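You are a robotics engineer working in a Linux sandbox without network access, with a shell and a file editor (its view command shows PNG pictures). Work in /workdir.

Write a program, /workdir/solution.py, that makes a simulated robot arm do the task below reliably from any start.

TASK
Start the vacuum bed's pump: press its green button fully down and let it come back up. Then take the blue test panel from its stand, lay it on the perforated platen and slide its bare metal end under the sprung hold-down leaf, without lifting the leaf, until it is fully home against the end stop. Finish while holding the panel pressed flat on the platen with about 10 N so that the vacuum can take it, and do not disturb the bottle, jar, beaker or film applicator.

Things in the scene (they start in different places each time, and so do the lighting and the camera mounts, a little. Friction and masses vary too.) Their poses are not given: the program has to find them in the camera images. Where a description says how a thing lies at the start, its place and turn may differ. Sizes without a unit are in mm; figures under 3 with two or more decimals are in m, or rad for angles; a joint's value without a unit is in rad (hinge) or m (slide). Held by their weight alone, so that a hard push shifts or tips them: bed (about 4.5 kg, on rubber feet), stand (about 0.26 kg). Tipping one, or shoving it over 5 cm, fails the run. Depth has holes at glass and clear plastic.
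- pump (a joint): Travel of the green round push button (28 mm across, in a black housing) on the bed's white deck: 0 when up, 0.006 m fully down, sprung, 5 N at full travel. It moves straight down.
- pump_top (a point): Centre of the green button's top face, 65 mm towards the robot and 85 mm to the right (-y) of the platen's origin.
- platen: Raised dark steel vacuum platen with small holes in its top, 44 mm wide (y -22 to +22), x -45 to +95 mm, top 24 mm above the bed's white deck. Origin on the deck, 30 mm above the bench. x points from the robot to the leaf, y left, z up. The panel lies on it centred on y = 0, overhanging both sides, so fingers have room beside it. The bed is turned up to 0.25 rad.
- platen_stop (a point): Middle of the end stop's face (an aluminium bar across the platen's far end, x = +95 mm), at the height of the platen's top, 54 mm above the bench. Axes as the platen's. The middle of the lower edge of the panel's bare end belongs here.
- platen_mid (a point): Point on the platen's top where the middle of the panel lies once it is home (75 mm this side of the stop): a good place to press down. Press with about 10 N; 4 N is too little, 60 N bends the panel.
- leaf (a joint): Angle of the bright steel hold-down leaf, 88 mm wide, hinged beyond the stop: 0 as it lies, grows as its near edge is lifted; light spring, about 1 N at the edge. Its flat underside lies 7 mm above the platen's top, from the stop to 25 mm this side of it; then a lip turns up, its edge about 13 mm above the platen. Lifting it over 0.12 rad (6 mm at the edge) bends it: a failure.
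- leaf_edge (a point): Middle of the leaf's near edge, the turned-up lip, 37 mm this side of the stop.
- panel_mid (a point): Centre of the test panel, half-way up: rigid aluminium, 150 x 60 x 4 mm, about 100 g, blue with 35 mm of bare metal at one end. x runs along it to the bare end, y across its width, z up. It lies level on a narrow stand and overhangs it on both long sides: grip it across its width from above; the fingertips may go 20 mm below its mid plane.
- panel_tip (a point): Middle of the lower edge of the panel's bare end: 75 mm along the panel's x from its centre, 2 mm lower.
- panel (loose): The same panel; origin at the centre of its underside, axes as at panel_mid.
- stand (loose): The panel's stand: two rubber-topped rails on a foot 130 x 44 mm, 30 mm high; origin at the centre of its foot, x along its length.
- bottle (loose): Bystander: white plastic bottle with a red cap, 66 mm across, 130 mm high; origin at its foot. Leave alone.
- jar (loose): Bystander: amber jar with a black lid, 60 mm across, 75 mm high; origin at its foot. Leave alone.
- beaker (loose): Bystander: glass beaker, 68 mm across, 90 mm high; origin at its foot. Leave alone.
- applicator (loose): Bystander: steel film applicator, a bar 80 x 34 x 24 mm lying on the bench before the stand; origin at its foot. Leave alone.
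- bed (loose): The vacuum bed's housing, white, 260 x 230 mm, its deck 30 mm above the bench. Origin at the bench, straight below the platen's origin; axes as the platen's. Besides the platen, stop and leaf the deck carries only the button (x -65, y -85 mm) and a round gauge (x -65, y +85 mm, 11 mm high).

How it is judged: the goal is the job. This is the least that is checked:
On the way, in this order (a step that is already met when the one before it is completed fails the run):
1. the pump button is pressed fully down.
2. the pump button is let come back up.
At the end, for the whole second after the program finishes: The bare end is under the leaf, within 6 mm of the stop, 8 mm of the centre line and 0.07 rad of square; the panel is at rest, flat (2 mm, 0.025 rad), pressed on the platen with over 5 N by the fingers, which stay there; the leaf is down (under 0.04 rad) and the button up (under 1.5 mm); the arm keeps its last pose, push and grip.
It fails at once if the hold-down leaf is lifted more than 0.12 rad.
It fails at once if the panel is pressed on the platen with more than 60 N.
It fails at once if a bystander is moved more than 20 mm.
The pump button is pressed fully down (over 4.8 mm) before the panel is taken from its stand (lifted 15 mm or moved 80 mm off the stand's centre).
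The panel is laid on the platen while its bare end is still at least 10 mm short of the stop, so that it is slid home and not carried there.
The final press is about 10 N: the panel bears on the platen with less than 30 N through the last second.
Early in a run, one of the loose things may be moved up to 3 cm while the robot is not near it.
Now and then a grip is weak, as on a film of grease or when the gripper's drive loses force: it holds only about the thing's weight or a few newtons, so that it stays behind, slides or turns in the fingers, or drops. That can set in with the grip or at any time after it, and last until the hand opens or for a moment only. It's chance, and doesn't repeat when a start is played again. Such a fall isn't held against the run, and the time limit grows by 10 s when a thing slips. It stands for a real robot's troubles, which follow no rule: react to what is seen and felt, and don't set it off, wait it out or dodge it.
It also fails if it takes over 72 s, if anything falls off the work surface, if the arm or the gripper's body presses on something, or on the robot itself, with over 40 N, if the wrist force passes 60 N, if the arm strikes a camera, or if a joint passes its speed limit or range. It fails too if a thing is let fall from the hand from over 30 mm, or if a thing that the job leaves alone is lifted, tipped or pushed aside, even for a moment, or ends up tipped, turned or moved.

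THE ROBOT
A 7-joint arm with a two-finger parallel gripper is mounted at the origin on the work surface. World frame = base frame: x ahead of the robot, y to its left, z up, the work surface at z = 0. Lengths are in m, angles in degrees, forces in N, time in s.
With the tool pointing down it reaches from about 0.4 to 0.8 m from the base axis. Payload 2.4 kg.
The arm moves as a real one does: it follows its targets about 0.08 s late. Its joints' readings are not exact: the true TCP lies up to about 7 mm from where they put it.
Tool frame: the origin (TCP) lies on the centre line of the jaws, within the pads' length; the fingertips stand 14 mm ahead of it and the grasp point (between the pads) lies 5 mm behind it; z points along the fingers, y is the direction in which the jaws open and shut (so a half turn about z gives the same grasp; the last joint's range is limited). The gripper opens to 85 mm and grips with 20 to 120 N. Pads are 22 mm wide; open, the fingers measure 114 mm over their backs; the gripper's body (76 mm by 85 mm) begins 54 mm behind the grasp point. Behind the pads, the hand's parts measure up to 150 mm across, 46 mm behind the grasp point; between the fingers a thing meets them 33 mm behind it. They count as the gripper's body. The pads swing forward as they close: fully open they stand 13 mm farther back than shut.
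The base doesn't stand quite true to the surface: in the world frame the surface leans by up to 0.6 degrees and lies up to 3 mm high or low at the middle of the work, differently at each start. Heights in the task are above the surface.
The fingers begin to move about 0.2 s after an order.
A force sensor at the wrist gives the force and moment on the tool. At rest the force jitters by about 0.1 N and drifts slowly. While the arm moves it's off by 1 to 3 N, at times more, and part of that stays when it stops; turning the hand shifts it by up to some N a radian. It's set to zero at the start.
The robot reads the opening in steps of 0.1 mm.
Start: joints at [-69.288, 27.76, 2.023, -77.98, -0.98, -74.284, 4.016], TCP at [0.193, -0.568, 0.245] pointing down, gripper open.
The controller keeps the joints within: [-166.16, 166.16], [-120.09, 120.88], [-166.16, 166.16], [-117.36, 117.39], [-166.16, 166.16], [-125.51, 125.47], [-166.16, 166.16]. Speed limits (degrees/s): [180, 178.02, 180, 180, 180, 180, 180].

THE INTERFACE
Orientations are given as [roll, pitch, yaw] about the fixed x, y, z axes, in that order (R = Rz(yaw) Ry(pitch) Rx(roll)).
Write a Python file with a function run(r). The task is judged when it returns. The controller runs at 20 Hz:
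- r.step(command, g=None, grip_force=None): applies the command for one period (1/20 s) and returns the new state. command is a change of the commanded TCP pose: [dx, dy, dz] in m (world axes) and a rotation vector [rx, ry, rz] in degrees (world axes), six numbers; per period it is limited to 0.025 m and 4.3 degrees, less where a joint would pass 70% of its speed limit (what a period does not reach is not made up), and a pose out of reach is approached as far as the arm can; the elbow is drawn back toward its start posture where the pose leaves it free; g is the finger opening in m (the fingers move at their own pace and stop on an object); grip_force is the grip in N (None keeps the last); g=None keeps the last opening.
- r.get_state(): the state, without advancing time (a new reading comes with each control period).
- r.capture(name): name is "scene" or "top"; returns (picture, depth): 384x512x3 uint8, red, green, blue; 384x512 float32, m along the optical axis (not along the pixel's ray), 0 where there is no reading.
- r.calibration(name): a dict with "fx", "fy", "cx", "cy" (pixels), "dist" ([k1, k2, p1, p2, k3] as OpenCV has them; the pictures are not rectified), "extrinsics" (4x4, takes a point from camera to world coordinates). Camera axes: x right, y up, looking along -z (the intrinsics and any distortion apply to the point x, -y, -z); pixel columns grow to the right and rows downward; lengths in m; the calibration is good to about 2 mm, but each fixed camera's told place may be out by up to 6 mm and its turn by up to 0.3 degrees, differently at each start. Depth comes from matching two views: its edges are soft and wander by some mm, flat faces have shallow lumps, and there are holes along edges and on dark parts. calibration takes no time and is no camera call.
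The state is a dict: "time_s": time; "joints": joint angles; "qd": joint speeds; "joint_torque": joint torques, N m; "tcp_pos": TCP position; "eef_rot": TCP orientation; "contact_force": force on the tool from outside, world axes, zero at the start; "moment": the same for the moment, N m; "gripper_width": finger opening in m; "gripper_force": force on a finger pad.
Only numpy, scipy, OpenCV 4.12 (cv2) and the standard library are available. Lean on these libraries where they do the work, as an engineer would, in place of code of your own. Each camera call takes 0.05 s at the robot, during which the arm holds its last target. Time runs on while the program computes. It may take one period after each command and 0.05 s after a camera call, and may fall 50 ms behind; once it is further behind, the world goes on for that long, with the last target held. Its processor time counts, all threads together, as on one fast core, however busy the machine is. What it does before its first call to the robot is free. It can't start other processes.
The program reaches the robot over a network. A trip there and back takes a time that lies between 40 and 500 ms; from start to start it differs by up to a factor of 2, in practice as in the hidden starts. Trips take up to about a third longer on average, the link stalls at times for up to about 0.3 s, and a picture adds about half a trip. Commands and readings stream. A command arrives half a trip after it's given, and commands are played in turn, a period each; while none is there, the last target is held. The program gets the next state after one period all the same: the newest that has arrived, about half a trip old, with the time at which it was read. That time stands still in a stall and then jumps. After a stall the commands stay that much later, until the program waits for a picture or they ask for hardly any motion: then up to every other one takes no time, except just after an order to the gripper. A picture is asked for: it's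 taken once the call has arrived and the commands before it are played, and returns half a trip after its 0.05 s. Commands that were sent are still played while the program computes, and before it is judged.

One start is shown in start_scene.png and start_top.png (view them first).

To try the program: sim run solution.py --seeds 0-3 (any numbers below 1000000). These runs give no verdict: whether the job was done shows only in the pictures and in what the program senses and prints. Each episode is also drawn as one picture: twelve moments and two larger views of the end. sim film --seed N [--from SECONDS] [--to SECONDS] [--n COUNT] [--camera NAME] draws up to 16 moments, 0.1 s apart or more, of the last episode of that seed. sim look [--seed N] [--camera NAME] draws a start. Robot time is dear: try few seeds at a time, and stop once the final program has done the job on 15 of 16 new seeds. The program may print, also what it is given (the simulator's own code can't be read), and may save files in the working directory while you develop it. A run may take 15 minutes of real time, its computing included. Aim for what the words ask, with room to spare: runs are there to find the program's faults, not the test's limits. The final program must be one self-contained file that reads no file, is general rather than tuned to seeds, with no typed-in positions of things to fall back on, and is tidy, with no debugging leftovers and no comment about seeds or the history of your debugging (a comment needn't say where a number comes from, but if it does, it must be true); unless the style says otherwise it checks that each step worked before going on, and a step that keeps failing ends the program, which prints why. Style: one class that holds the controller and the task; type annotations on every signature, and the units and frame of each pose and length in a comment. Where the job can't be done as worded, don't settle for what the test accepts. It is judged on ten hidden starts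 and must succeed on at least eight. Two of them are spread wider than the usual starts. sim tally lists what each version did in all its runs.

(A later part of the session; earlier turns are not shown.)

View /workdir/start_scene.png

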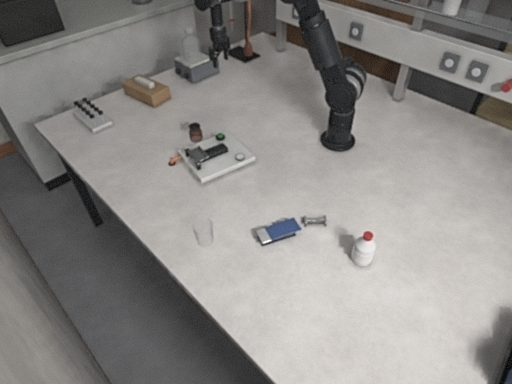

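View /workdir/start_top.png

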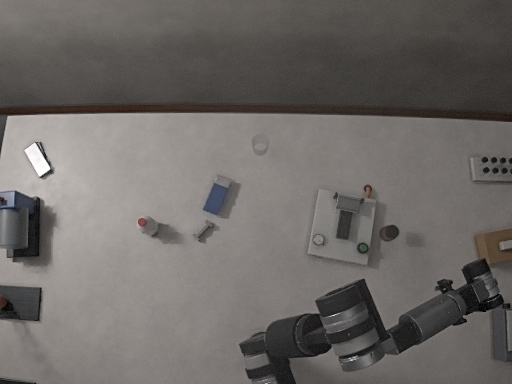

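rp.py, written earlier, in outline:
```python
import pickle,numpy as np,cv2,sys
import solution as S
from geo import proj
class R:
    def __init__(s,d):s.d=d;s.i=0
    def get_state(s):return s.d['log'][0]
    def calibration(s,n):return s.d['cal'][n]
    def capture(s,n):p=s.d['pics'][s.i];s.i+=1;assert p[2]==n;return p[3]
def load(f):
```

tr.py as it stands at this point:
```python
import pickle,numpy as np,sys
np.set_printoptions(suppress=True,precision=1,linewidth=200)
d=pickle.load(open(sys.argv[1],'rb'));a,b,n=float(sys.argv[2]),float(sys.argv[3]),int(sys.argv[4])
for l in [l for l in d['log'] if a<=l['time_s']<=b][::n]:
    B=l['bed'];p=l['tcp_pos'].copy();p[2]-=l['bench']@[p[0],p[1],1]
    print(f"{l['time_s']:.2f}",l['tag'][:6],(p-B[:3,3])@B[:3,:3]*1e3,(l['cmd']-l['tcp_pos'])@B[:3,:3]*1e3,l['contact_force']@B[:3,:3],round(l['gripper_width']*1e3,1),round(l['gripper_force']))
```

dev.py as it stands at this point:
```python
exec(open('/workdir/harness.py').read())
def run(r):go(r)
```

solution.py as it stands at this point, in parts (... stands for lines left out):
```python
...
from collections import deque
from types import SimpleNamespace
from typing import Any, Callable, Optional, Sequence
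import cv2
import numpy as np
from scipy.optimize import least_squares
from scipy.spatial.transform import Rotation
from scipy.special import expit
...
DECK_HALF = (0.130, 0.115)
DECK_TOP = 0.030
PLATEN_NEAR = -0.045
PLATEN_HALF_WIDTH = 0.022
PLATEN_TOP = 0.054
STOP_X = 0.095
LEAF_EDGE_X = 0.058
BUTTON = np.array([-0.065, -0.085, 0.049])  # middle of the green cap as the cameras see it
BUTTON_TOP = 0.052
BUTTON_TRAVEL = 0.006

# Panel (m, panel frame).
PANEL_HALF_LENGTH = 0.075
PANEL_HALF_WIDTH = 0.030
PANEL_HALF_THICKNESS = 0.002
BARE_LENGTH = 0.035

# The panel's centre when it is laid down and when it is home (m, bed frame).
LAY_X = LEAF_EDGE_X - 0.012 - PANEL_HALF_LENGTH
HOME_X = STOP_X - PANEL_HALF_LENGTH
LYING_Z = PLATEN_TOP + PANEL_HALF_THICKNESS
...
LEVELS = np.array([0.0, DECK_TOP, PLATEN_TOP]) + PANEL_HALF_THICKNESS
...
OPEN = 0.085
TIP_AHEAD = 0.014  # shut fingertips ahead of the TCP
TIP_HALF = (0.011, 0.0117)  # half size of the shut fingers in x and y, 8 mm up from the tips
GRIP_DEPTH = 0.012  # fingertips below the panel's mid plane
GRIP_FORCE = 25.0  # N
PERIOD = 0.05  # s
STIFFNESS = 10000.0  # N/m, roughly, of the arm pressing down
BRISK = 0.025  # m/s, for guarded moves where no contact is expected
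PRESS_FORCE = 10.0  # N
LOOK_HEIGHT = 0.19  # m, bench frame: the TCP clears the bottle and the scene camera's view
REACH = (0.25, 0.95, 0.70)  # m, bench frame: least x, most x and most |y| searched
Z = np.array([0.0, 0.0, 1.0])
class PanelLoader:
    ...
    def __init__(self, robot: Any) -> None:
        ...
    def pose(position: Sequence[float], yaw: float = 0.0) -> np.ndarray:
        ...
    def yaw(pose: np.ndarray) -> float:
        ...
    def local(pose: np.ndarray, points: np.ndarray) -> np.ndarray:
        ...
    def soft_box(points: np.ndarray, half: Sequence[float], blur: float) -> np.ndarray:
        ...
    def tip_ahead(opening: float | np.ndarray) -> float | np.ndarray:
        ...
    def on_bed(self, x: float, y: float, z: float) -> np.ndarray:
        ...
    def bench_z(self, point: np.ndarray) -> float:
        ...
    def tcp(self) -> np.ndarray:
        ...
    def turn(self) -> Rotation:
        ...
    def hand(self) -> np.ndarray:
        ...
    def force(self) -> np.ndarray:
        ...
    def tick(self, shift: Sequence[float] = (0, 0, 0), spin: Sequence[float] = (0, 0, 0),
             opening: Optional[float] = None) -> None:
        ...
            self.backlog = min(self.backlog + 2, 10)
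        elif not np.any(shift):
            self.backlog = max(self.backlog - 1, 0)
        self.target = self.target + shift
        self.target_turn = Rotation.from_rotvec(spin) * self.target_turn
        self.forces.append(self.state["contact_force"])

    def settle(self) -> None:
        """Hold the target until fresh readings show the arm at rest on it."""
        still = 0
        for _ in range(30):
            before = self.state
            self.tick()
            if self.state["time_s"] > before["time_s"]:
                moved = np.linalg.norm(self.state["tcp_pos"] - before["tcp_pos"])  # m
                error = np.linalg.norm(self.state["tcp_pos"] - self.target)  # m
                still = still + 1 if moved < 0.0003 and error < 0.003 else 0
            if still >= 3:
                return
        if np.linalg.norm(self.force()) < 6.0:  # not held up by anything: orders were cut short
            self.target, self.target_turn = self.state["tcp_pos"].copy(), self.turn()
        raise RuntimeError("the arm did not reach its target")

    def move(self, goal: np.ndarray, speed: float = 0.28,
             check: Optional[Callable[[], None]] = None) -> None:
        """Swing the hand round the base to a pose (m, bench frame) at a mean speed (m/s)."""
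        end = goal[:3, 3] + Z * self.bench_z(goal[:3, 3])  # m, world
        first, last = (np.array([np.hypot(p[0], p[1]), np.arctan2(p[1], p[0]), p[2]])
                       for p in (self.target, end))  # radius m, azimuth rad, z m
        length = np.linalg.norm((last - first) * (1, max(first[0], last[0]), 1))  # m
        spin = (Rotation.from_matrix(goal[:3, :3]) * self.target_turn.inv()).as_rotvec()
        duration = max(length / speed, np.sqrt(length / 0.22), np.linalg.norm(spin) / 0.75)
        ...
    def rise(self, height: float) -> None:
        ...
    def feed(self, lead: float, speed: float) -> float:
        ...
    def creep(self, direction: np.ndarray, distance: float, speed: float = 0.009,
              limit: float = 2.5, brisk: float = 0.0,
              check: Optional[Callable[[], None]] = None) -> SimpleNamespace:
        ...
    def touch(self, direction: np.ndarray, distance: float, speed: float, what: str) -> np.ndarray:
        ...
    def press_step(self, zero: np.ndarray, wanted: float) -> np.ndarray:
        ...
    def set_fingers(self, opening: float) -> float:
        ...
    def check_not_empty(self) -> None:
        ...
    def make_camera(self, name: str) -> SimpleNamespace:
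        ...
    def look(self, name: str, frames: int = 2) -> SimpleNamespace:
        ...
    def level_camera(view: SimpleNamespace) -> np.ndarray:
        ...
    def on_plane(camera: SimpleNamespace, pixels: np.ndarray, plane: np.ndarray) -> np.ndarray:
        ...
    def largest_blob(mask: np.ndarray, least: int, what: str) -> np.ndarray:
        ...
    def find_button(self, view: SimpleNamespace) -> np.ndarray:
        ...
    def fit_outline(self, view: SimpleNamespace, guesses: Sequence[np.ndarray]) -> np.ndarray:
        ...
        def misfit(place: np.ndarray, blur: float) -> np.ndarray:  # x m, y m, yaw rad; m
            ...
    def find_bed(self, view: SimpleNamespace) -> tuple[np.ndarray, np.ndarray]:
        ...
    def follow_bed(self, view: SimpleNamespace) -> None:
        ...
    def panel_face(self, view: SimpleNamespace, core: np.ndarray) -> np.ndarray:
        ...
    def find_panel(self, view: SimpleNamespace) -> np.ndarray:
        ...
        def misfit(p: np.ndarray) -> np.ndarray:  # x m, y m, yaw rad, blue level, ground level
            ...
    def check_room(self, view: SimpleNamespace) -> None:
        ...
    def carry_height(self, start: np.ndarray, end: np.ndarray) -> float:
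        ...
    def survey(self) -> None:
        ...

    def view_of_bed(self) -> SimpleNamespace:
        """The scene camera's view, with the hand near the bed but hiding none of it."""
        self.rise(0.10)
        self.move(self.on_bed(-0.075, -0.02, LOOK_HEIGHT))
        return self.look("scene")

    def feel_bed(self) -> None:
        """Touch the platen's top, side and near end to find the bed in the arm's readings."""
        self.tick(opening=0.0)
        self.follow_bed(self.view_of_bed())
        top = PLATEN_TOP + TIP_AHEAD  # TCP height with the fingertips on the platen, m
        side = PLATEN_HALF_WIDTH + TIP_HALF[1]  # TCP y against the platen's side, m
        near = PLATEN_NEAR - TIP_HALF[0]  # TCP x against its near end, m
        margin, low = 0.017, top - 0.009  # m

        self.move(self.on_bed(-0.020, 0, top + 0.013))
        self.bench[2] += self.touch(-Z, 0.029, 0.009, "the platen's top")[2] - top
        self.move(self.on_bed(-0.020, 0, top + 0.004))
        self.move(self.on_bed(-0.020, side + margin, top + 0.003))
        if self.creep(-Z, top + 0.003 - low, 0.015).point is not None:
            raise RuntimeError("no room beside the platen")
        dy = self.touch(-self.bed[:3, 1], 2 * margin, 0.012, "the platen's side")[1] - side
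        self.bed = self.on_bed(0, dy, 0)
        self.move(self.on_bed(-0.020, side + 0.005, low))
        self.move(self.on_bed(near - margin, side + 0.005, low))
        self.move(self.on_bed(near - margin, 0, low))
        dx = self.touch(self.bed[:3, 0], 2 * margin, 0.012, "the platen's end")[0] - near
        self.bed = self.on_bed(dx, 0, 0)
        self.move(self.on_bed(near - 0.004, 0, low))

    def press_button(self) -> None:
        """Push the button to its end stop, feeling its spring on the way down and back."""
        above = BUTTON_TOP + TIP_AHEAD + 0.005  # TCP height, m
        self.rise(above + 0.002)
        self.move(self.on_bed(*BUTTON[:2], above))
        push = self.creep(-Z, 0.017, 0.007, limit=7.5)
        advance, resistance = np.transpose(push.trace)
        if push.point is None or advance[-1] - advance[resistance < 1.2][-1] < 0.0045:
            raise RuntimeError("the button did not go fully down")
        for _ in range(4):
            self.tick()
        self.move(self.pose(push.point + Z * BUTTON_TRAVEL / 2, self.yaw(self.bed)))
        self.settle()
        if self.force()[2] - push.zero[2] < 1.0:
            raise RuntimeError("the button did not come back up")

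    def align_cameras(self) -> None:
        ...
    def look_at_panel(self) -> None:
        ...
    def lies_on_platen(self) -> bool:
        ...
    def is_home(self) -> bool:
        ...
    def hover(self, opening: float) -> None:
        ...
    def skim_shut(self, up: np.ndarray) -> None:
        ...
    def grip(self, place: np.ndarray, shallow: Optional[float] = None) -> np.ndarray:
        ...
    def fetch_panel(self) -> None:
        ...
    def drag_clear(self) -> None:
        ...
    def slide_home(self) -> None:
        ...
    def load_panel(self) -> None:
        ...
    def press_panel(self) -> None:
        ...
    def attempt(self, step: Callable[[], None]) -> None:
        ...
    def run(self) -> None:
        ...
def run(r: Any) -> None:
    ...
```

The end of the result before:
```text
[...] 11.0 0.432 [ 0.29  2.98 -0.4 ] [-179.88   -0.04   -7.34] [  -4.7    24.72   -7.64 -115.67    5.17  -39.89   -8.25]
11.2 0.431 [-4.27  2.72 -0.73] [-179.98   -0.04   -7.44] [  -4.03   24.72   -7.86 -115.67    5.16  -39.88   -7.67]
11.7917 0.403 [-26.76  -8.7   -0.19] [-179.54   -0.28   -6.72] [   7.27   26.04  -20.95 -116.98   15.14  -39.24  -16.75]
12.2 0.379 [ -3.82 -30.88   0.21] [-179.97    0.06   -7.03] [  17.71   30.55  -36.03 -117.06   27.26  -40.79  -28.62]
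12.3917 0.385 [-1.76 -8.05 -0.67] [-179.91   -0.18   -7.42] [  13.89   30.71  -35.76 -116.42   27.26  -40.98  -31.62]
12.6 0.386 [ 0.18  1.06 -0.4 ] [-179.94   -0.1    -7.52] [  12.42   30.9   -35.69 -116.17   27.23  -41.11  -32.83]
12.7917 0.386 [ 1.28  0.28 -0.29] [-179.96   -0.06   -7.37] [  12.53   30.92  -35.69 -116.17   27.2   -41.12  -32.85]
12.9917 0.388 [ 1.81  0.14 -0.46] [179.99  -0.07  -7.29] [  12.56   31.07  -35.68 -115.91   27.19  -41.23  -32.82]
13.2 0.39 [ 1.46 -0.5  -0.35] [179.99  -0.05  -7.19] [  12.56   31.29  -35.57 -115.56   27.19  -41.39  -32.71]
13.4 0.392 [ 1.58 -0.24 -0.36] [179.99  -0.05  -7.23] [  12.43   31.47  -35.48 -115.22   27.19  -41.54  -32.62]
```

```bash
cd /workdir; python3 - <<'E'
import pickle,numpy as np,glob
np.set_printoptions(suppress=True,precision=2,linewidth=200)
d=pickle.load(open(glob.glob('data/r19002*')[0],'rb'))
for l in d['log']:
    if 42.6<l['time_s']<45.1 or 27.1<l['time_s']<27.8:print(round(l['time_s'],2),((l['tcp_pos']-[0,0,l['bench']@[*l['tcp_pos'][:2],1]])*1e3).round(1),l['contact_force'].round(1),l['moment'],round(l['gripper_width']*1e3,1),round(l['gripper_force']))
E
```

```text
27.14 [517.5 149.3  29. ] [-0.2 -0.5 -0.1] [-0.05  0.02  0.  ] 82.6 0
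27.19 [517.6 149.5  29.1] [1.  0.6 0.5] [ 0.06 -0.09  0.02] 76.1 0
27.24 [517.7 149.7  29.1] [-0.7 -0.3  0.6] [0.04 0.06 0.01] 69.4 0
27.29 [517.8 149.7  29.2] [-0.2 -0.1  0.6] [0.07 0.01 0.03] 62.2 0
27.34 [518.  149.7  29.4] [-3.7  0.3 13.3] [0.29 0.61 0.05] 59.8 24
27.39 [518.1 149.7  29.6] [-2.3 -0.1  7.5] [0.17 0.36 0.05] 59.8 25
27.44 [518.1 149.7  29.6] [-1.3 -0.2  5.5] [0.15 0.17 0.03] 59.7 25
27.49 [518.1 149.7  29.6] [-0.8 -0.1  4.5] [0.12 0.09 0.04] 59.7 25
27.54 [518.1 149.7  29.6] [-0.9 -0.   5.1] [0.15 0.13 0.03] 59.7 25
27.59 [518.1 149.7  29.7] [-0.6 -0.2  3. ] [0.11 0.09 0.05] 59.7 26
27.64 [517.6 149.5  30. ] [-0.2 -0.5 -1.2] [-0.03 -0.01  0.02] 59.7 27
27.69 [516.4 149.   31.9] [-0.2 -1.1 -1.5] [-0.06  0.02  0.02] 59.7 27
27.74 [515.8 148.7  36.2] [-0.6 -1.1 -1.4] [-0.05  0.03  0.02] 59.7 27
27.79 [515.9 148.7  42.9] [-1.  -0.8 -1.7] [-0.06  0.    0.01] 59.7 27
42.65 [516.9 -62.2  11.2] [-0.6 -0.7  0.2] [-0.06  0.05  0.04] 85.0 0
42.7 [517.  -62.2  10.8] [-0.6 -0.3  0.2] [-0.05  0.05  0.02] 85.0 0
42.75 [517.1 -62.2  10.4] [-0.4 -0.7  0.3] [-0.02  0.05  0.04] 85.0 0
42.8 [517.2 -62.2   9.9] [-0.7 -0.9  0.2] [-0.04  0.05  0.04] 85.0 0
42.85 [517.2 -62.2   9.3] [-0.6 -0.8 -0. ] [-0.05  0.03  0.04] 85.0 0
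42.9 [517.2 -62.2   8.7] [-0.5 -0.7  0. ] [-0.03  0.04  0.04] 85.0 0
42.95 [517.1 -62.2   8. ] [-0.3 -0.7  0.1] [-0.06  0.03  0.03] 85.0 0
43.0 [517.1 -62.2   7.4] [-0.4 -0.4  0. ] [-0.06  0.03  0.04] 85.0 0
43.05 [517.1 -62.2   6.8] [-0.3 -0.5 -0. ] [-0.05  0.05  0.03] 85.0 0
43.1 [517.1 -62.2   6.2] [-0.7 -0.6  0.1] [-0.04  0.04  0.02] 85.0 0
43.15 [517.1 -62.3   5.6] [-0.7 -0.8 -0.1] [-0.06  0.05  0.03] 85.0 0
43.2 [517.1 -62.4   5.2] [-1.5  0.3 10.5] [0.58 0.21 0.07] 85.0 5
43.25 [517.1 -62.3   5. ] [-2.5  0.7 16.4] [0.91 0.4  0.12] 85.0 8
43.3 [517.1 -62.4   4.9] [-3.4  1.2 20.3] [1.17 0.57 0.15] 85.0 10
43.35 [517.1 -62.4   4.9] [-3.4  1.5 21.1] [1.23 0.58 0.18] 85.0 11
43.4 [517.1 -62.4   4.9] [-3.3  1.8 21.1] [1.31 0.55 0.16] 85.0 11
43.45 [517.1 -62.4   5. ] [-3.3  1.9 18.3] [1.2  0.53 0.13] 85.0 9
43.5 [517.1 -62.4   5. ] [-3.1  1.7 16.2] [1.07 0.52 0.14] 85.0 8
43.55 [517.1 -62.4   5. ] [-2.9  1.6 16. ] [1.04 0.48 0.13] 85.0 8
43.6 [517.1 -62.4   5.1] [-2.3  1.3 14.8] [0.99 0.37 0.1 ] 85.0 7
43.65 [517.2 -62.2   5.4] [-1.5  2.8 19.8] [1.46 0.32 0.11] 83.9 10
43.7 [517.3 -61.9   6. ] [-1.1  2.7 18.6] [1.37 0.24 0.07] 82.5 9
43.75 [517.4 -61.8   6.5] [-0.7  2.5 17. ] [1.24 0.15 0.06] 81.0 8
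43.8 [517.5 -61.6   7.1] [-0.6  2.9 17.2] [1.27 0.1  0.04] 79.7 8
43.85 [517.6 -61.6   7.6] [-0.2  2.7 16.9] [1.25 0.06 0.02] 78.2 8
43.9 [517.7 -61.6   8.1] [-0.3  2.9 16.8] [1.23 0.04 0.01] 76.8 8
43.95 [517.7 -61.7   8.6] [-0.2  2.7 16.7] [1.21 0.04 0.  ] 75.3 8
44.0 [517.7 -61.7   9.1] [-0.1  2.6 16.3] [1.18 0.01 0.01] 73.8 8
44.05 [517.7 -61.7   9.5] [-0.3  2.8 16.6] [1.17 0.01 0.01] 72.4 8
44.1 [517.7 -61.8  10. ] [-0.2  2.6 16.3] [ 1.15 -0.   -0.  ] 70.9 8
44.15 [517.7 -61.8  10.4] [-0.   2.5 16.4] [ 1.13 -0.01 -0.01] 69.5 8
44.2 [517.7 -61.8  10.8] [-0.2  2.4 16.5] [ 1.11  0.01 -0.  ] 68.0 8
44.25 [517.7 -61.8  11.2] [-0.2  2.6 16.2] [1.09 0.   0.01] 66.6 8
44.3 [517.7 -61.8  11.6] [ 0.   2.4 16.3] [ 1.1   0.02 -0.02] 65.2 8
44.35 [517.7 -61.8  11.9] [-0.3  2.5 16.3] [ 1.09  0.01 -0.02] 63.8 8
44.4 [517.7 -61.8  12.3] [-0.4  2.5 16. ] [1.06 0.02 0.  ] 62.3 8
44.45 [517.7 -61.8  12.6] [-0.4  2.6 16. ] [ 1.05  0.03 -0.01] 60.8 8
44.5 [517.7 -61.8  12.9] [-0.6  2.8 17.8] [ 1.15  0.06 -0.  ] 59.4 9
44.55 [517.7 -61.8  13. ] [-0.6  2.4 15.1] [ 0.99  0.06 -0.  ] 59.1 8
44.6 [517.7 -61.9  13. ] [-0.3  2.5 15.1] [ 1.    0.01 -0.01] 59.1 8
44.65 [517.8 -61.8  13.2] [-1.6  5.3 31.3] [ 2.02  0.21 -0.01] 56.7 16
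44.7 [518.7 -61.2  14.4] [-2.8  8.9 44.2] [ 2.47  0.55 -0.03] 49.8 22
44.75 [519.9 -61.   15.6] [-2.8  8.2 45.6] [ 2.29  0.51 -0.05] 42.4 23
44.8 [520.9 -60.8  16.5] [-2.4  9.8 50.7] [ 2.33  0.41 -0.11] 35.0 25
44.85 [521.6 -60.6  17.2] [-1.5  9.5 51.6] [ 2.14  0.26 -0.1 ] 27.9 26
44.9 [522.  -60.6  17.5] [-1.1  8.2 59.2] [ 2.06  0.37 -0.1 ] 21.5 30
44.95 [522.4 -60.5  17.8] [-0.4 10.  51.3] [ 2.22 -0.01 -0.08] 13.9 26
45.0 [522.4 -60.6  17.8] [-0.4 10.8 42.7] [ 1.74 -0.11 -0.07] 5.9 21
45.05 [522.4 -60.6  17.7] [ 0.5  5.6 35.5] [ 1.12 -0.08 -0.01] 0.5 18
```

```bash
cd /workdir; cat > v6.py <<'E'
from rp import *
import glob
d,r,L=load(glob.glob('data/r19002*')[0]);m=[m for m in d['marks'] if m[1]=='look_at_panel'][0]
L.bed=m[2];L.cameras['scene'].origin=m[4]['scene'];r.i=[i for i,p in enumerate(d['pics']) if p[0]==m[0]][0];v=L.look('scene')
im,px=rect(L,v,L.bed,.052,half=.2,res=.0006);cv2.rectangle(im,px(-.045,.022),px(.095,-.022),(0,0,255));cv2.circle(im,px(-.065,-.085),23,(0,0,255))
v.rgb=v.rgb*np.where(v.hidden[...,None],[1,.3,1],1).astype(np.float32);im2,_=rect(L,v,L.bed,.052,half=.2,res=.0006)
cv2.imwrite('t.png',np.hstack([im,im2]))
E
python3 v6.py
```

View /workdir/t.png

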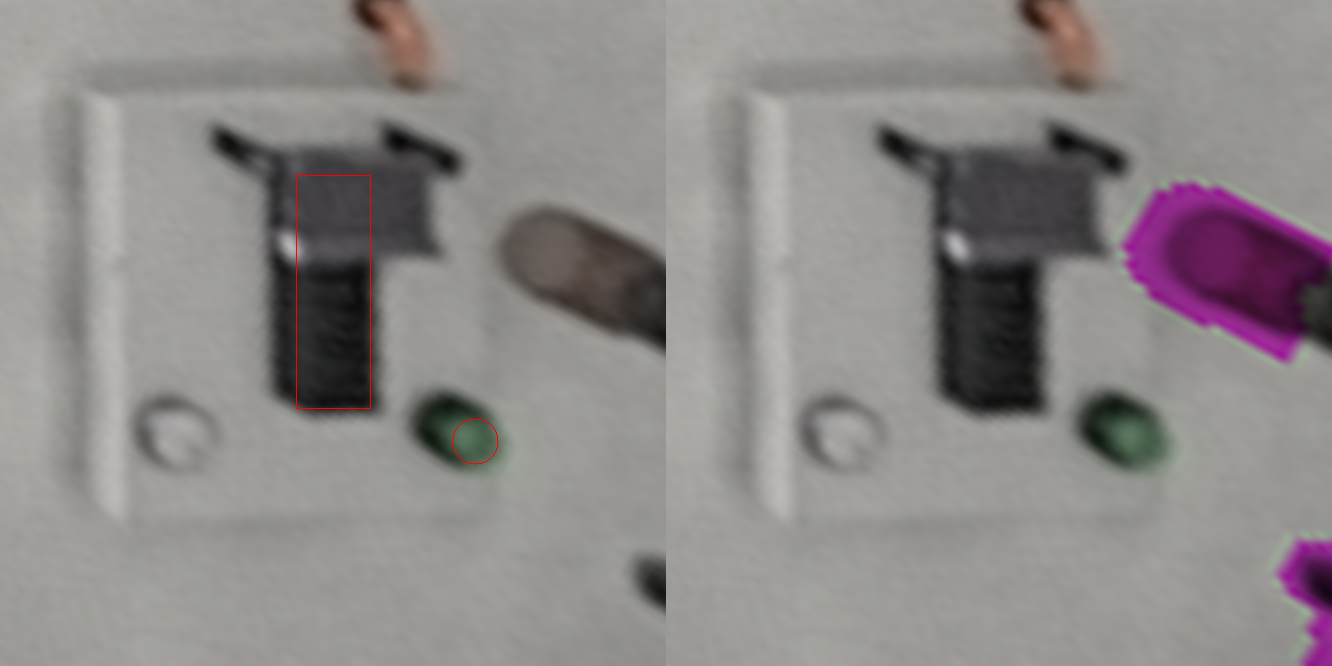

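```bash
cd /workdir; python3 tr.py data/r19002* 7.5 11 2; python3 - <<'E'
s=open('solution.py').read()
def rep(a,b):
    global s
    assert s.count(a)==1,a
    s=s.replace(a,b)
def between(a,b,new):
    global s
    assert s.count(a)==1 and s.count(b)==1,(a,b)
    s=s[:s.index(a)]+new+s[s.index(b):]
rep("BUTTON_TRAVEL = 0.006\n","BUTTON_TRAVEL = 0.006\nHOUSING_RADIUS = 0.022  # of the button's housing\n")
between("    def feel_bed(","    def press_button(",'''    def feel_bed(self) -> None:
        """Touch the platen's top and side and the button's housing to pin the bed down."""
        self.tick(opening=0.0)
        self.follow_bed(self.view_of_bed())
        top = PLATEN_TOP + TIP_AHEAD  # TCP height with the fingertips on the platen, m
        side = -PLATEN_HALF_WIDTH - TIP_HALF[1]  # TCP y against the platen's right side, m
        front = BUTTON[0] + HOUSING_RADIUS + TIP_HALF[0]  # TCP x against the housing, m
        margin, low = 0.017, top - 0.009  # m

        self.move(self.on_bed(0, 0, top + 0.013))
        self.bench[2] += self.touch(-Z, 0.029, 0.009, "the platen's top")[2] - top
        self.move(self.on_bed(0, 0, top + 0.004))
        self.move(self.on_bed(0, side - margin, top + 0.003))
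        if self.creep(-Z, top + 0.003 - low, 0.015).point is not None:
            raise RuntimeError("no room beside the platen")
        dy = self.touch(self.bed[:3, 1], 2 * margin, 0.012, "the platen's side")[1] - side
        self.bed = self.on_bed(0, dy, 0)
        self.move(self.on_bed(0, side - 0.006, low))
        self.move(self.on_bed(front + margin, BUTTON[1], DECK_TOP + TIP_AHEAD + 0.006))
        dx = self.touch(-self.bed[:3, 0], 2 * margin, 0.012, "the button's housing")[0] - front
        self.bed = self.on_bed(dx, 0, 0)
        self.move(self.on_bed(front + 0.004, BUTTON[1], self.hand()[2, 3]))

''')
rep("self.on_bed(-0.075, -0.02, LOOK_HEIGHT)","self.on_bed(-0.03, -0.04, LOOK_HEIGHT + 0.02)")
between("    def settle(","    def move(",'''    def settle(self) -> None:
        """Hold the target until fresh readings show the arm at rest on it."""
        still = 0
        for _ in range(30):
            before = self.state
            self.tick()
            error = np.linalg.norm(self.state["tcp_pos"] - self.target)  # m
            if self.state["time_s"] > before["time_s"]:
                moved = np.linalg.norm(self.state["tcp_pos"] - before["tcp_pos"])  # m
                still = still + 1 if moved < 0.0003 and error < 0.003 else 0
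            if still >= 3:
                return
        if np.linalg.norm(self.force()) > 8.0:
            raise RuntimeError("the arm is held up by something")
        # At the edge of its reach the robot cuts orders short, so count on from where it is.
        self.target, self.target_turn = self.state["tcp_pos"].copy(), self.turn()
        if error > 0.012:
            raise RuntimeError("the arm cannot reach its target")

''')
open('solution.py','w').write(s)
E
cat > dev3.py <<'E'
exec(open('/workdir/harness.py').read())
def patch(L,t):
    f=L.press_button
    def press_button():
        t.tag='extra';L.rise(.075);L.move(L.on_bed(0,.048,.075));L.move(L.on_bed(0,.048,.059));print('other side (33.7)',L.touch(-L.bed[:3,1],.03,.012,'x')*1e3);L.move(L.on_bed(0,.04,.059))
        L.move(L.on_bed(-.07,.04,.059));L.move(L.on_bed(-.07,0,.059));print('end (-56)',L.touch(L.bed[:3,0],.03,.012,'x')*1e3);L.move(L.on_bed(-.062,0,.059));f()
    L.press_button=press_button
def run(r):go(r,patch=patch)
E
sim run dev3.py --seeds 5;sim run dev3.py --seeds 9
```

```text
7.53 feel_b [-19.9  50.6  68. ] [-0.1  0.1 -3. ] [-0.3 -0.6  0. ] 0.0 0
7.63 feel_b [-19.7  50.6  66.5] [-0.3  0.1 -3. ] [-0.3 -0.7 -0.1] 0.0 0
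7.73 feel_b [-19.5  50.5  65.2] [-0.5  0.2 -3.1] [-0.2 -0.5 -0.1] 0.0 0
7.83 feel_b [-19.3  50.5  63.8] [-0.7  0.2 -3.3] [-0.4 -0.6 -0.2] 0.0 0
7.93 feel_b [-19.3  50.5  62.3] [-0.7  0.2 -3.3] [-0.1 -0.7 -0.1] 0.0 0
8.03 feel_b [-19.7  50.6  60.6] [-0.3  0.1 -1.6] [-0.2 -0.4 -0.1] 0.0 0
8.13 feel_b [-19.9  50.6  59.1] [-0.1  0.1 -0.1] [-0.3 -0.4 -0.1] 0.0 0
8.23 feel_b [-20.2  50.7  58.9] [0.2 0.  0.1] [-0.3 -0.6 -0. ] 0.0 0
8.33 feel_b [-20.3  50.7  58.9] [ 0.3 -0.6  0.1] [-0.3 -0.5  0.1] 0.0 0
8.43 feel_b [-20.5  50.7  58.9] [ 0.5 -1.8  0.1] [-0.2 -0.6  0.1] 0.0 0
8.53 feel_b [-20.8  50.4  58.6] [ 0.8 -2.7  0.4] [-0.4 -0.4 -0. ] 0.0 0
8.63 feel_b [-20.3  49.7  58.7] [ 0.3 -3.1  0.4] [-0.2 -0.3 -0.1] 0.0 0
8.73 feel_b [-19.7  48.4  58.8] [-0.3 -2.8  0.2] [ 0.1 -0.5 -0.1] 0.0 0
8.83 feel_b [-19.8  47.1  58.9] [-0.2 -2.7  0.1] [-0.2 -0.5  0.2] 0.0 0
8.93 feel_b [-19.9  45.9  59. ] [-0.1 -2.6  0. ] [-0.3 -0.6  0.2] 0.0 0
9.03 feel_b [-20.   44.5  59. ] [-0.  -2.5  0. ] [-0.3 -0.6 -0.1] 0.0 0
9.13 feel_b [-20.   43.1  59.1] [ 0.  -2.3 -0. ] [-0.3 -0.2  0.1] 0.0 0
9.23 feel_b [-20.   41.9  59.1] [ 0.  -2.2 -0. ] [-0.3 -0.5  0. ] 0.0 0
9.33 feel_b [-20.1  40.7  59.1] [ 0.1 -2.2 -0. ] [-0.1 -0.4  0.2] 0.0 0
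9.43 feel_b [-20.1  39.5  59.1] [ 0.1 -2.2 -0. ] [-0.4 -0.5 -0.2] 0.0 0
9.53 feel_b [-20.1  38.3  59.1] [ 0.1 -2.2 -0. ] [-0.3 -0.7 -0.1] 0.0 0
9.63 feel_b [-20.1  37.4  59.1] [ 0.1 -2.5  0. ] [ 0.   1.8 -0.1] -0.0 1
9.73 feel_b [-20.   33.6  59. ] [ 0.  -2.2  0.1] [-0.5  4.5  1.6] -0.0 3
9.83 feel_b [-20.   33.4  58.9] [0.  2.5 0.1] [-1.1  7.4  3.2] -0.0 4
9.93 feel_b [-20.   33.6  59. ] [-0.   5.1  0.1] [-1.2  5.2  2.4] -0.0 3
10.03 feel_b [-19.6  34.9  58.9] [-4.6  3.7  0.2] [-0.1 -1.   0.2] -0.0 0
10.13 feel_b [-20.3  37.5  58.6] [-15.2   0.9   0.5] [ 0.2 -0.1  0. ] 0.0 0
10.23 feel_b [-24.5  37.6  58.6] [-25.9   0.6   0.5] [ 0.9 -0.9 -0.1] 0.0 0
10.33 feel_b [-36.4  38.1  58.5] [-27.5   0.4   0.5] [-0.2 -0.5  0.5] 0.0 0
10.43 feel_b [-51.6  38.5  58.8] [-20.4   0.2   0.2] [-0.9  0.   0. ] 0.0 0
10.53 feel_b [-65.2  38.7  59.1] [-7.8 -0.9 -0.1] [-0.6 -0.5  0.2] 0.0 0
10.63 feel_b [-72.9  38.6  59.4] [ 0.1 -7.8 -0.5] [-0.9 -0.3 -0. ] 0.0 0
10.73 feel_b [-73.6  37.6  59.5] [  1.  -18.1  -0.6] [-0.   0.2  0.3] 0.0 0
10.83 feel_b [-72.4  30.9  59.5] [ -0.3 -22.8  -0.6] [-0.2  0.1 -0.3] 0.0 0
10.93 feel_b [-72.   19.   59.3] [ -0.9 -18.1  -0.4] [-0.5 -0.4  0.1] 0.0 0
seed 5: stopped at 72.00 s: out of time (72.0 s)
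  peaks (forces smoothed over 0.04 s; joint_speed as a share of its limit): {'wrist_N': 18.98, 'joint_speed': 0.26}
  printed:
    [0.0] survey |F|max [0 0 0] 
    [13.3] feel_bed |F|max [ 6.5  8.5 16.6] bed [ 482.1 -261.7] yaw -0.12 shift [1.7 2.9] dz -1.4
    other side (33.7) [-0.1 34.9 59.1]
    end (-56) [-57.7  -0.2  59. ]
    [23.9] press_button |F|max [ 3.1  4.1 18.3] 
    [25.3] look_at_panel |F|max [0 0 0] panel/bed [-13.9 411.7  32. ] yaw -0.012 tilt 0.00 0.00 floor False side 0.000
    [27.7] look_at_panel |F|max [0 0 0] panel/bed [-14.1 411.7  32. ] yaw -0.010 tilt 0.00 0.00 floor False side 0.000
    [31.1] grip |F|max [ 4.1  1.2 14.5] tcp/bed [-13.5 412.   29.7] w 59.8
    [36.1] fetch_panel |F|max [ 4.1  1.9 15. ] tcp/bed [-29.   -0.1  62.8] w 59.7
    [37.5] look_at_panel |F|max [0 0 0] panel/bed [-32.6  -7.4  56. ] yaw -0.069 tilt 0.00 0.00 floor False side 0.000
    [42.8] grip |F|max [1.2 3.  4.5] tcp/bed [-32.5  -7.5  63.8] w 59.1
    [46.1] slide_home |F|max [8.5 3.  7.5] tcp/bed [16.9 -0.1 63.8] w 59.1
    [47.6] look_at_panel |F|max [0 0 0] panel/bed [15.9 -7.4 56. ] yaw -0.036 tilt 0.00 0.00 floor False side 0.000
    [50.6] grip |F|max [1.1 1.5 6.3] tcp/bed [15.9 -7.5 67.1] w 85.0
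    [50.6] slide_home |F|max [1.1 1.5 6.3] tcp/bed [15.9 -7.5 67.1] w 85.0
    slide_home: the fingers are blocked above the panel.
    [52.0] look_at_panel |F|max [0 0 0] panel/bed [16.  -7.5 56. ] yaw -0.036 tilt 0.00 0.00 floor False side 0.000
    [54.6] grip |F|max [1.  1.1 5.3] tcp/bed [16.  -7.6 67.3] w 85.0
    [54.6] slide_home |F|max [1.  1.1 5.3] tcp/bed [16.  -7.6 67.3] w 85.0
    slide_home: the fingers are blocked above the panel.
    [56.0] look_at_panel |F|max [0 0 0] panel/bed [15.9 -7.5 56. ] yaw -0.037 tilt 0.00 0.00 floor False side 0.000
    [58.7] grip |F|max [0.9 1.1 4.9] tcp/bed [15.9 -7.5 67.4] w 85.0
    [58.7] slide_home |F|max [0.9 1.1 4.9] tcp/bed [15.9 -7.5 67.4] w 85.0
    slide_home: the fingers are blocked above the panel.
    [60.1] look_at_panel |F|max [0 0 0] panel/bed [15.8 -7.5 56. ] yaw -0.035 tilt 0.00 0.00 floor False side 0.000
    [62.8] grip |F|max [1.5 1.2 4. ] tcp/bed [15.8 -7.5 67.3] w 85.0
    [62.8] slide_home |F|max [1.5 1.2 4. ] tcp/bed [15.8 -7.5 67.3] w 85.0
    slide_home: the fingers are blocked above the panel.
    [64.1] look_at_panel |F|max [0 0 0] panel/bed [15.9 -7.5 56. ] yaw -0.035 tilt 0.00 0.00 floor False side 0.000
    [66.8] grip |F|max [1.6 1.5 4.2] tcp/bed [15.9 -7.5 67.4] w 85.0
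    [66.8] slide_home |F|max [1.6 1.5 4.2] tcp/bed [15.9 -7.5 67.4] w 85.0
    slide_home: the fingers are blocked above the panel.
    [68.2] look_at_panel |F|max [0 0 0] panel/bed [15.9 -7.4 56. ] yaw -0.034 tilt 0.00 0.00 floor False side 0.000
    [70.8] grip |F|max [1.1 2.  3.9] tcp/bed [15.9 -7.4 67.4] w 85.0
    [70.8] slide_home |F|max [1.1 2.  3.9] tcp/bed [15.9 -7.4 67.4] w 85.0
    slide_home: the fingers are blocked above the panel.
seed 5 drawn, picture: /workdir/pics/film_32_5.png
1 run
seed 9: ran (50.05 s)
  peaks (forces smoothed over 0.04 s; joint_speed as a share of its limit): {'wrist_N': 17.26, 'joint_speed': 0.32}
  printed:
    [0.0] survey |F|max [0 0 0] 
    The bed has been moved.
    [13.4] feel_bed |F|max [ 5.8  5.3 14.7] bed [ 504.  -171.2] yaw 0.14 shift [19.9  4.7] dz 0.4
    other side (33.7) [ 0.  34.5 59.2]
    end (-56) [-56.5  -0.3  59.4]
    [24.0] press_button |F|max [ 4.   4.2 16.6] 
    [25.3] look_at_panel |F|max [0 0 0] panel/bed [146.9 223.9  32. ] yaw -0.353 tilt 0.00 0.00 floor False side 0.000
    [27.4] look_at_panel |F|max [0 0 0] panel/bed [146.7 223.8  32. ] yaw -0.355 tilt 0.00 0.00 floor False side 0.000
    [30.7] grip |F|max [1.1 2.3 8.9] tcp/bed [146.8 223.3  29.3] w 59.2
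    [35.6] fetch_panel |F|max [1.5 2.3 8.9] tcp/bed [-29.   -0.4  54.6] w 59.1
    [37.0] look_at_panel |F|max [0 0 0] panel/bed [-32.1  -0.9  56. ] yaw 0.025 tilt 0.00 0.00 floor False side 0.000
    [40.6] grip |F|max [ 1.   1.4 12. ] tcp/bed [-32.   -0.4  53.3] w 59.2
    [43.3] slide_home |F|max [ 8.   1.4 12. ] tcp/bed [18.2 -0.4 53.2] w 59.1
    [44.8] look_at_panel |F|max [0 0 0] panel/bed [18.2 -1.1 56. ] yaw 0.033 tilt 0.00 0.00 floor False side 0.000
    The panel is home and pressed with 9.4 N.
    [48.7] press_panel |F|max [2.9 1.5 9.4] tcp/bed [20.1 -0.4 71.8] w 0.0
    data/r19261_12054.pkl
seed 9 drawn, picture: /workdir/pics/film_33_9.png
1 run
```

```bash
cd /workdir; sim film --seed 5 --from 29 --to 52 --n 12 --camera scene;  python3 - <<'E'
import cv2
a=cv2.imread('pics/film_32_5.png');print(a.shape)
cv2.imwrite('t.png',np.hstack([cv2.resize(a[800:1050,300:550],None,fx=3.5,fy=3.5,interpolation=cv2.INTER_CUBIC),cv2.resize(a[750:1000,750:1000],None,fx=3.5,fy=3.5,interpolation=cv2.INTER_CUBIC)])) if (np:=__import__('numpy')) else 0
E
```

View /workdir/t.png

```text
picture: /workdir/pics/part_1_5.png
(1125, 1200, 3)
```

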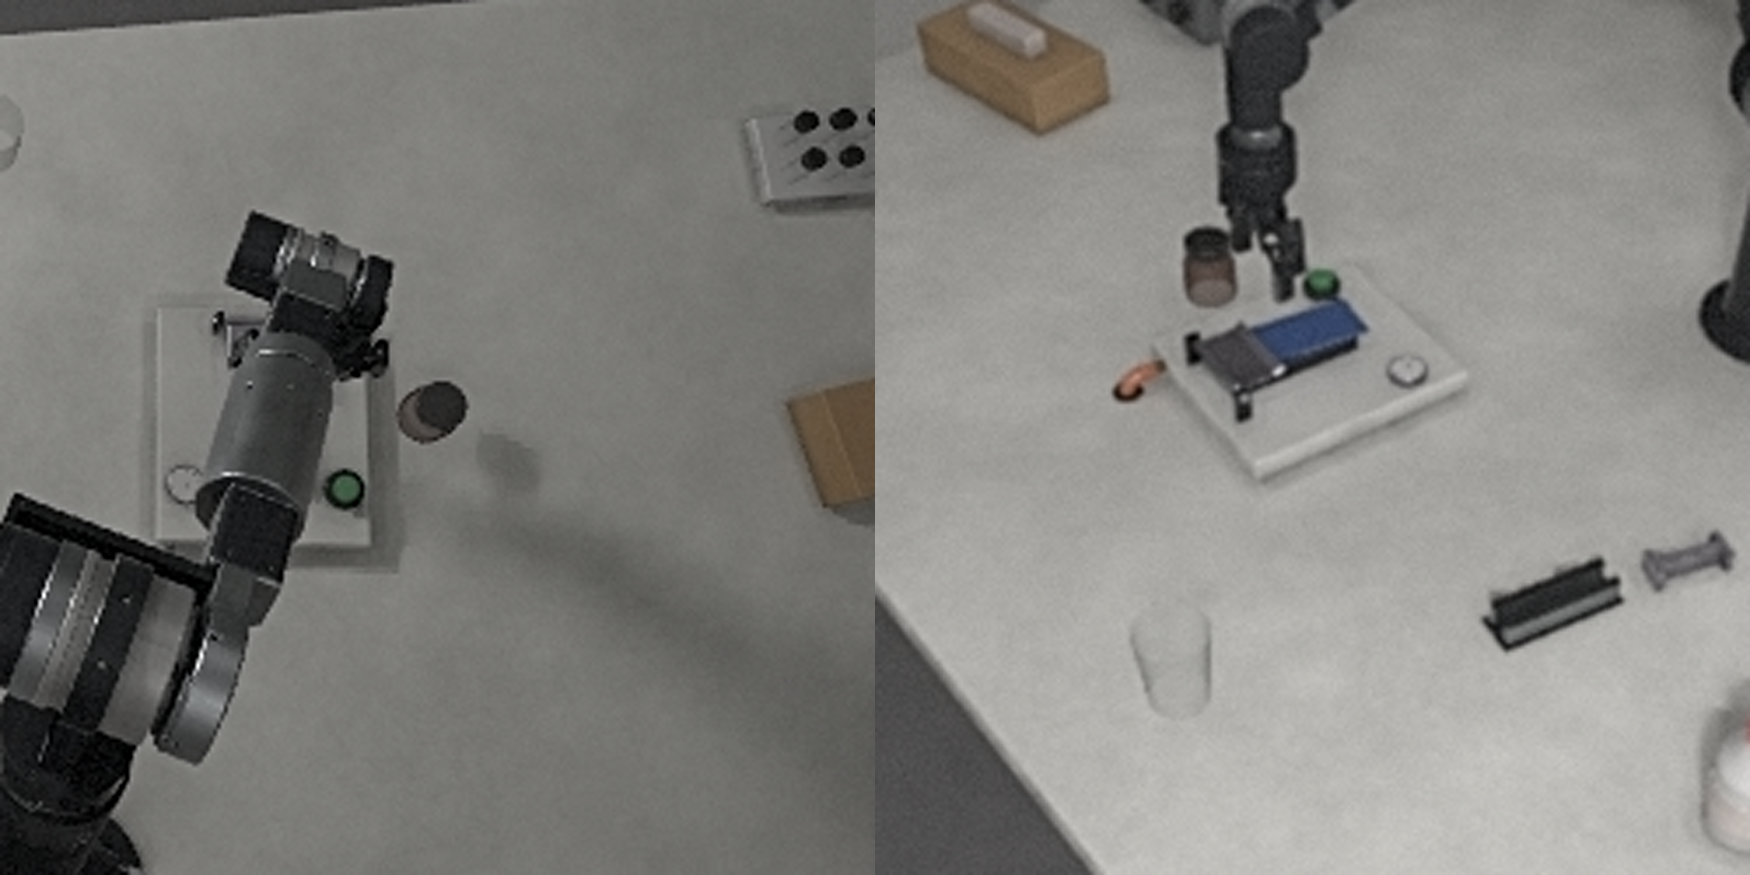

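```bash
cd /workdir; cat > v7.py <<'E'
from rp import *
import glob
cols=[]
for f,k in(('r19002',0),('r19002',3),('r19261',0),('r19261',3),('r17685',3)):
    d,r,L=load(glob.glob(f'data/{f}*')[0]);m=[m for m in d['marks'] if m[1]=='look_at_panel'][k]
    L.bed=m[2];L.panel=m[3];L.cameras['scene'].origin=m[4]['scene'];r.i=[i for i,p in enumerate(d['pics']) if p[0]==m[0] and p[1]=='look_at_panel'][0];v=L.look('scene');o=[]
    for im in(v.rgb,np.repeat((60+3*(v.rgb[...,2]-v.rgb[...,0]))[...,None],3,-1)):
        v.rgb=im;im,px=rect(L,v,L.panel,L.panel[2,3]+.002,half=.11,res=.0006);cv2.rectangle(im,px(-.075,.03),px(.04,-.03),(0,0,255));o.append(im)
    cols.append(np.vstack(o));print(f,m[4],[ (round(x[0],1),x[1]) for x in d['marks']][:4])
cv2.imwrite('t.png',np.hstack(cols))
E
python3 v7.py; python3 tr.py data/r19261* 33.9 35.7 1
```

View /workdir/t.png

```text
r19002 {'top': array([0.2, 0. , 1.6]), 'scene': array([1.2, 0.7, 1.1])} [(0.0, 'survey'), (13.2, 'feel_bed'), (20.4, 'press_button'), (21.7, 'look_at_panel')]
r19002 {'top': array([0.2, 0. , 1.6]), 'scene': array([1.2, 0.7, 1.1])} [(0.0, 'survey'), (13.2, 'feel_bed'), (20.4, 'press_button'), (21.7, 'look_at_panel')]
r19261 {'top': array([0.2, 0. , 1.6]), 'scene': array([1.2, 0.8, 1. ])} [(0.0, 'survey'), (13.4, 'feel_bed'), (24.0, 'press_button'), (25.3, 'look_at_panel')]
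r19261 {'top': array([0.2, 0. , 1.6]), 'scene': array([1.2, 0.8, 1. ])} [(0.0, 'survey'), (13.4, 'feel_bed'), (24.0, 'press_button'), (25.3, 'look_at_panel')]
r17685 {'top': array([0.2, 0. , 1.6]), 'scene': array([1.2, 0.7, 1. ])} [(0.0, 'survey'), (14.4, 'feel_bed'), (18.4, 'press_button'), (19.7, 'look_at_panel')]
33.92 fetch_ [-28.9  -0.4  80.9] [-0.1  0.4 -3.9] [-0.1  0.3 -0.6] 59.1 27
33.97 fetch_ [-28.9  -0.4  79.7] [-0.1  0.4 -3.9] [-0.5  0.5 -0.6] 59.1 27
34.02 fetch_ [-28.9  -0.4  78.4] [-0.1  0.4 -3.9] [-0.5  0.6 -0.8] 59.1 27
34.07 fetch_ [-28.9  -0.4  77.1] [-0.1  0.4 -3.9] [-0.4  0.6 -0.6] 59.1 27
34.12 fetch_ [-28.9  -0.4  75.9] [-0.1  0.4 -3.9] [-0.3  0.5 -0.7] 59.1 27
34.17 fetch_ [-28.9  -0.4  74.6] [-0.1  0.4 -3.9] [-0.4  0.5 -0.7] 59.1 27
34.22 fetch_ [-29.   -0.4  73.4] [-0.   0.4 -3.9] [-0.5  0.5 -0.8] 59.1 27
34.27 fetch_ [-29.   -0.4  72.1] [-0.   0.4 -3.9] [-0.   0.4 -1.1] 59.1 27
34.32 fetch_ [-29.   -0.4  70.9] [-0.   0.4 -3.9] [-0.4  0.4 -0.9] 59.1 27
34.37 fetch_ [-29.   -0.4  69.6] [-0.   0.4 -3.9] [-0.3  0.5 -0.9] 59.1 27
34.42 fetch_ [-29.   -0.4  68.4] [-0.   0.4 -3.9] [-0.4  0.5 -0.7] 59.1 27
34.47 fetch_ [-29.   -0.4  67.1] [-0.   0.4 -3.9] [-0.4  0.5 -0.9] 59.1 27
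34.52 fetch_ [-29.   -0.4  65.9] [-0.   0.4 -3.9] [-0.3  0.8 -1. ] 59.1 27
34.57 fetch_ [-29.   -0.4  64.6] [-0.   0.4 -2.7] [-0.3  0.5 -1.1] 59.1 27
34.62 fetch_ [-29.   -0.4  63.4] [-0.   0.4 -1.9] [-0.3  0.4 -0.7] 59.1 27
34.67 fetch_ [-29.1  -0.3  62.3] [ 0.1  0.3 -1.4] [-0.4  0.9 -0.8] 59.1 27
34.72 fetch_ [-29.2  -0.2  61.8] [ 0.2  0.2 -1.3] [-0.3  0.7 -0.6] 59.1 27
34.77 fetch_ [-29.1  -0.3  61.5] [ 0.1  0.3 -1.4] [-0.3  0.5 -0.8] 59.1 27
34.82 fetch_ [-28.9  -0.4  61.3] [-0.1  0.4 -1.6] [-0.3  0.4 -0.8] 59.1 27
34.87 fetch_ [-28.8  -0.4  60.9] [-0.2  0.4 -1.7] [-0.3  0.6 -1. ] 59.1 27
34.92 fetch_ [-28.8  -0.4  60.6] [-0.2  0.4 -1.8] [-0.3  0.5 -0.8] 59.1 27
34.97 fetch_ [-28.8  -0.4  60.1] [-0.2  0.4 -1.8] [-0.4  0.6 -0.8] 59.1 27
35.02 fetch_ [-28.9  -0.4  59.6] [-0.1  0.4 -1.7] [-0.3  0.6 -1.1] 59.1 27
35.07 fetch_ [-29.   -0.3  59.1] [-0.   0.3 -1.7] [-0.4  0.5 -1. ] 59.1 27
35.12 fetch_ [-29.   -0.3  58.6] [-0.   0.3 -1.6] [-0.6  0.4 -0.9] 59.1 27
35.17 fetch_ [-29.   -0.3  58.1] [-0.   0.3 -1.6] [-0.6  0.7 -0.7] 59.1 27
35.22 fetch_ [-29.   -0.3  57.7] [-0.   0.3 -1.6] [-0.5  0.6 -0.8] 59.1 27
35.27 fetch_ [-29.   -0.4  57.2] [-0.   0.4 -1.6] [-0.4  0.7 -0.7] 59.1 27
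35.32 fetch_ [-29.   -0.4  56.8] [-0.   0.4 -1.6] [-0.4  0.8 -0.9] 59.1 27
35.36 fetch_ [-29.   -0.3  56.4] [-0.   0.3 -1.7] [-0.6  0.7 -1. ] 59.1 27
35.42 fetch_ [-29.   -0.3  55.9] [-0.   0.3 -1.6] [-0.6  0.7 -1.1] 59.1 27
35.47 fetch_ [-29.   -0.4  55.4] [-0.   0.4 -1.6] [-0.7  0.7 -0.9] 59.1 27
35.52 fetch_ [-29.   -0.4  55. ] [-0.   0.4 -1.6] [-0.6  0.6 -1. ] 59.1 27
35.57 fetch_ [-29.   -0.4  54.6] [-0.   0.4 -1.7] [-1.1  1.3  5.6] 59.1 28
35.62 extra [-29.   -0.4  54.5] [-0.   0.4 -1.6] [-1.5  2.  10.9] 59.1 28
35.67 extra [-29.   -0.4  54.5] [-0.   0.4 -1.6] [-2.   2.5 13.9] 59.1 28
```

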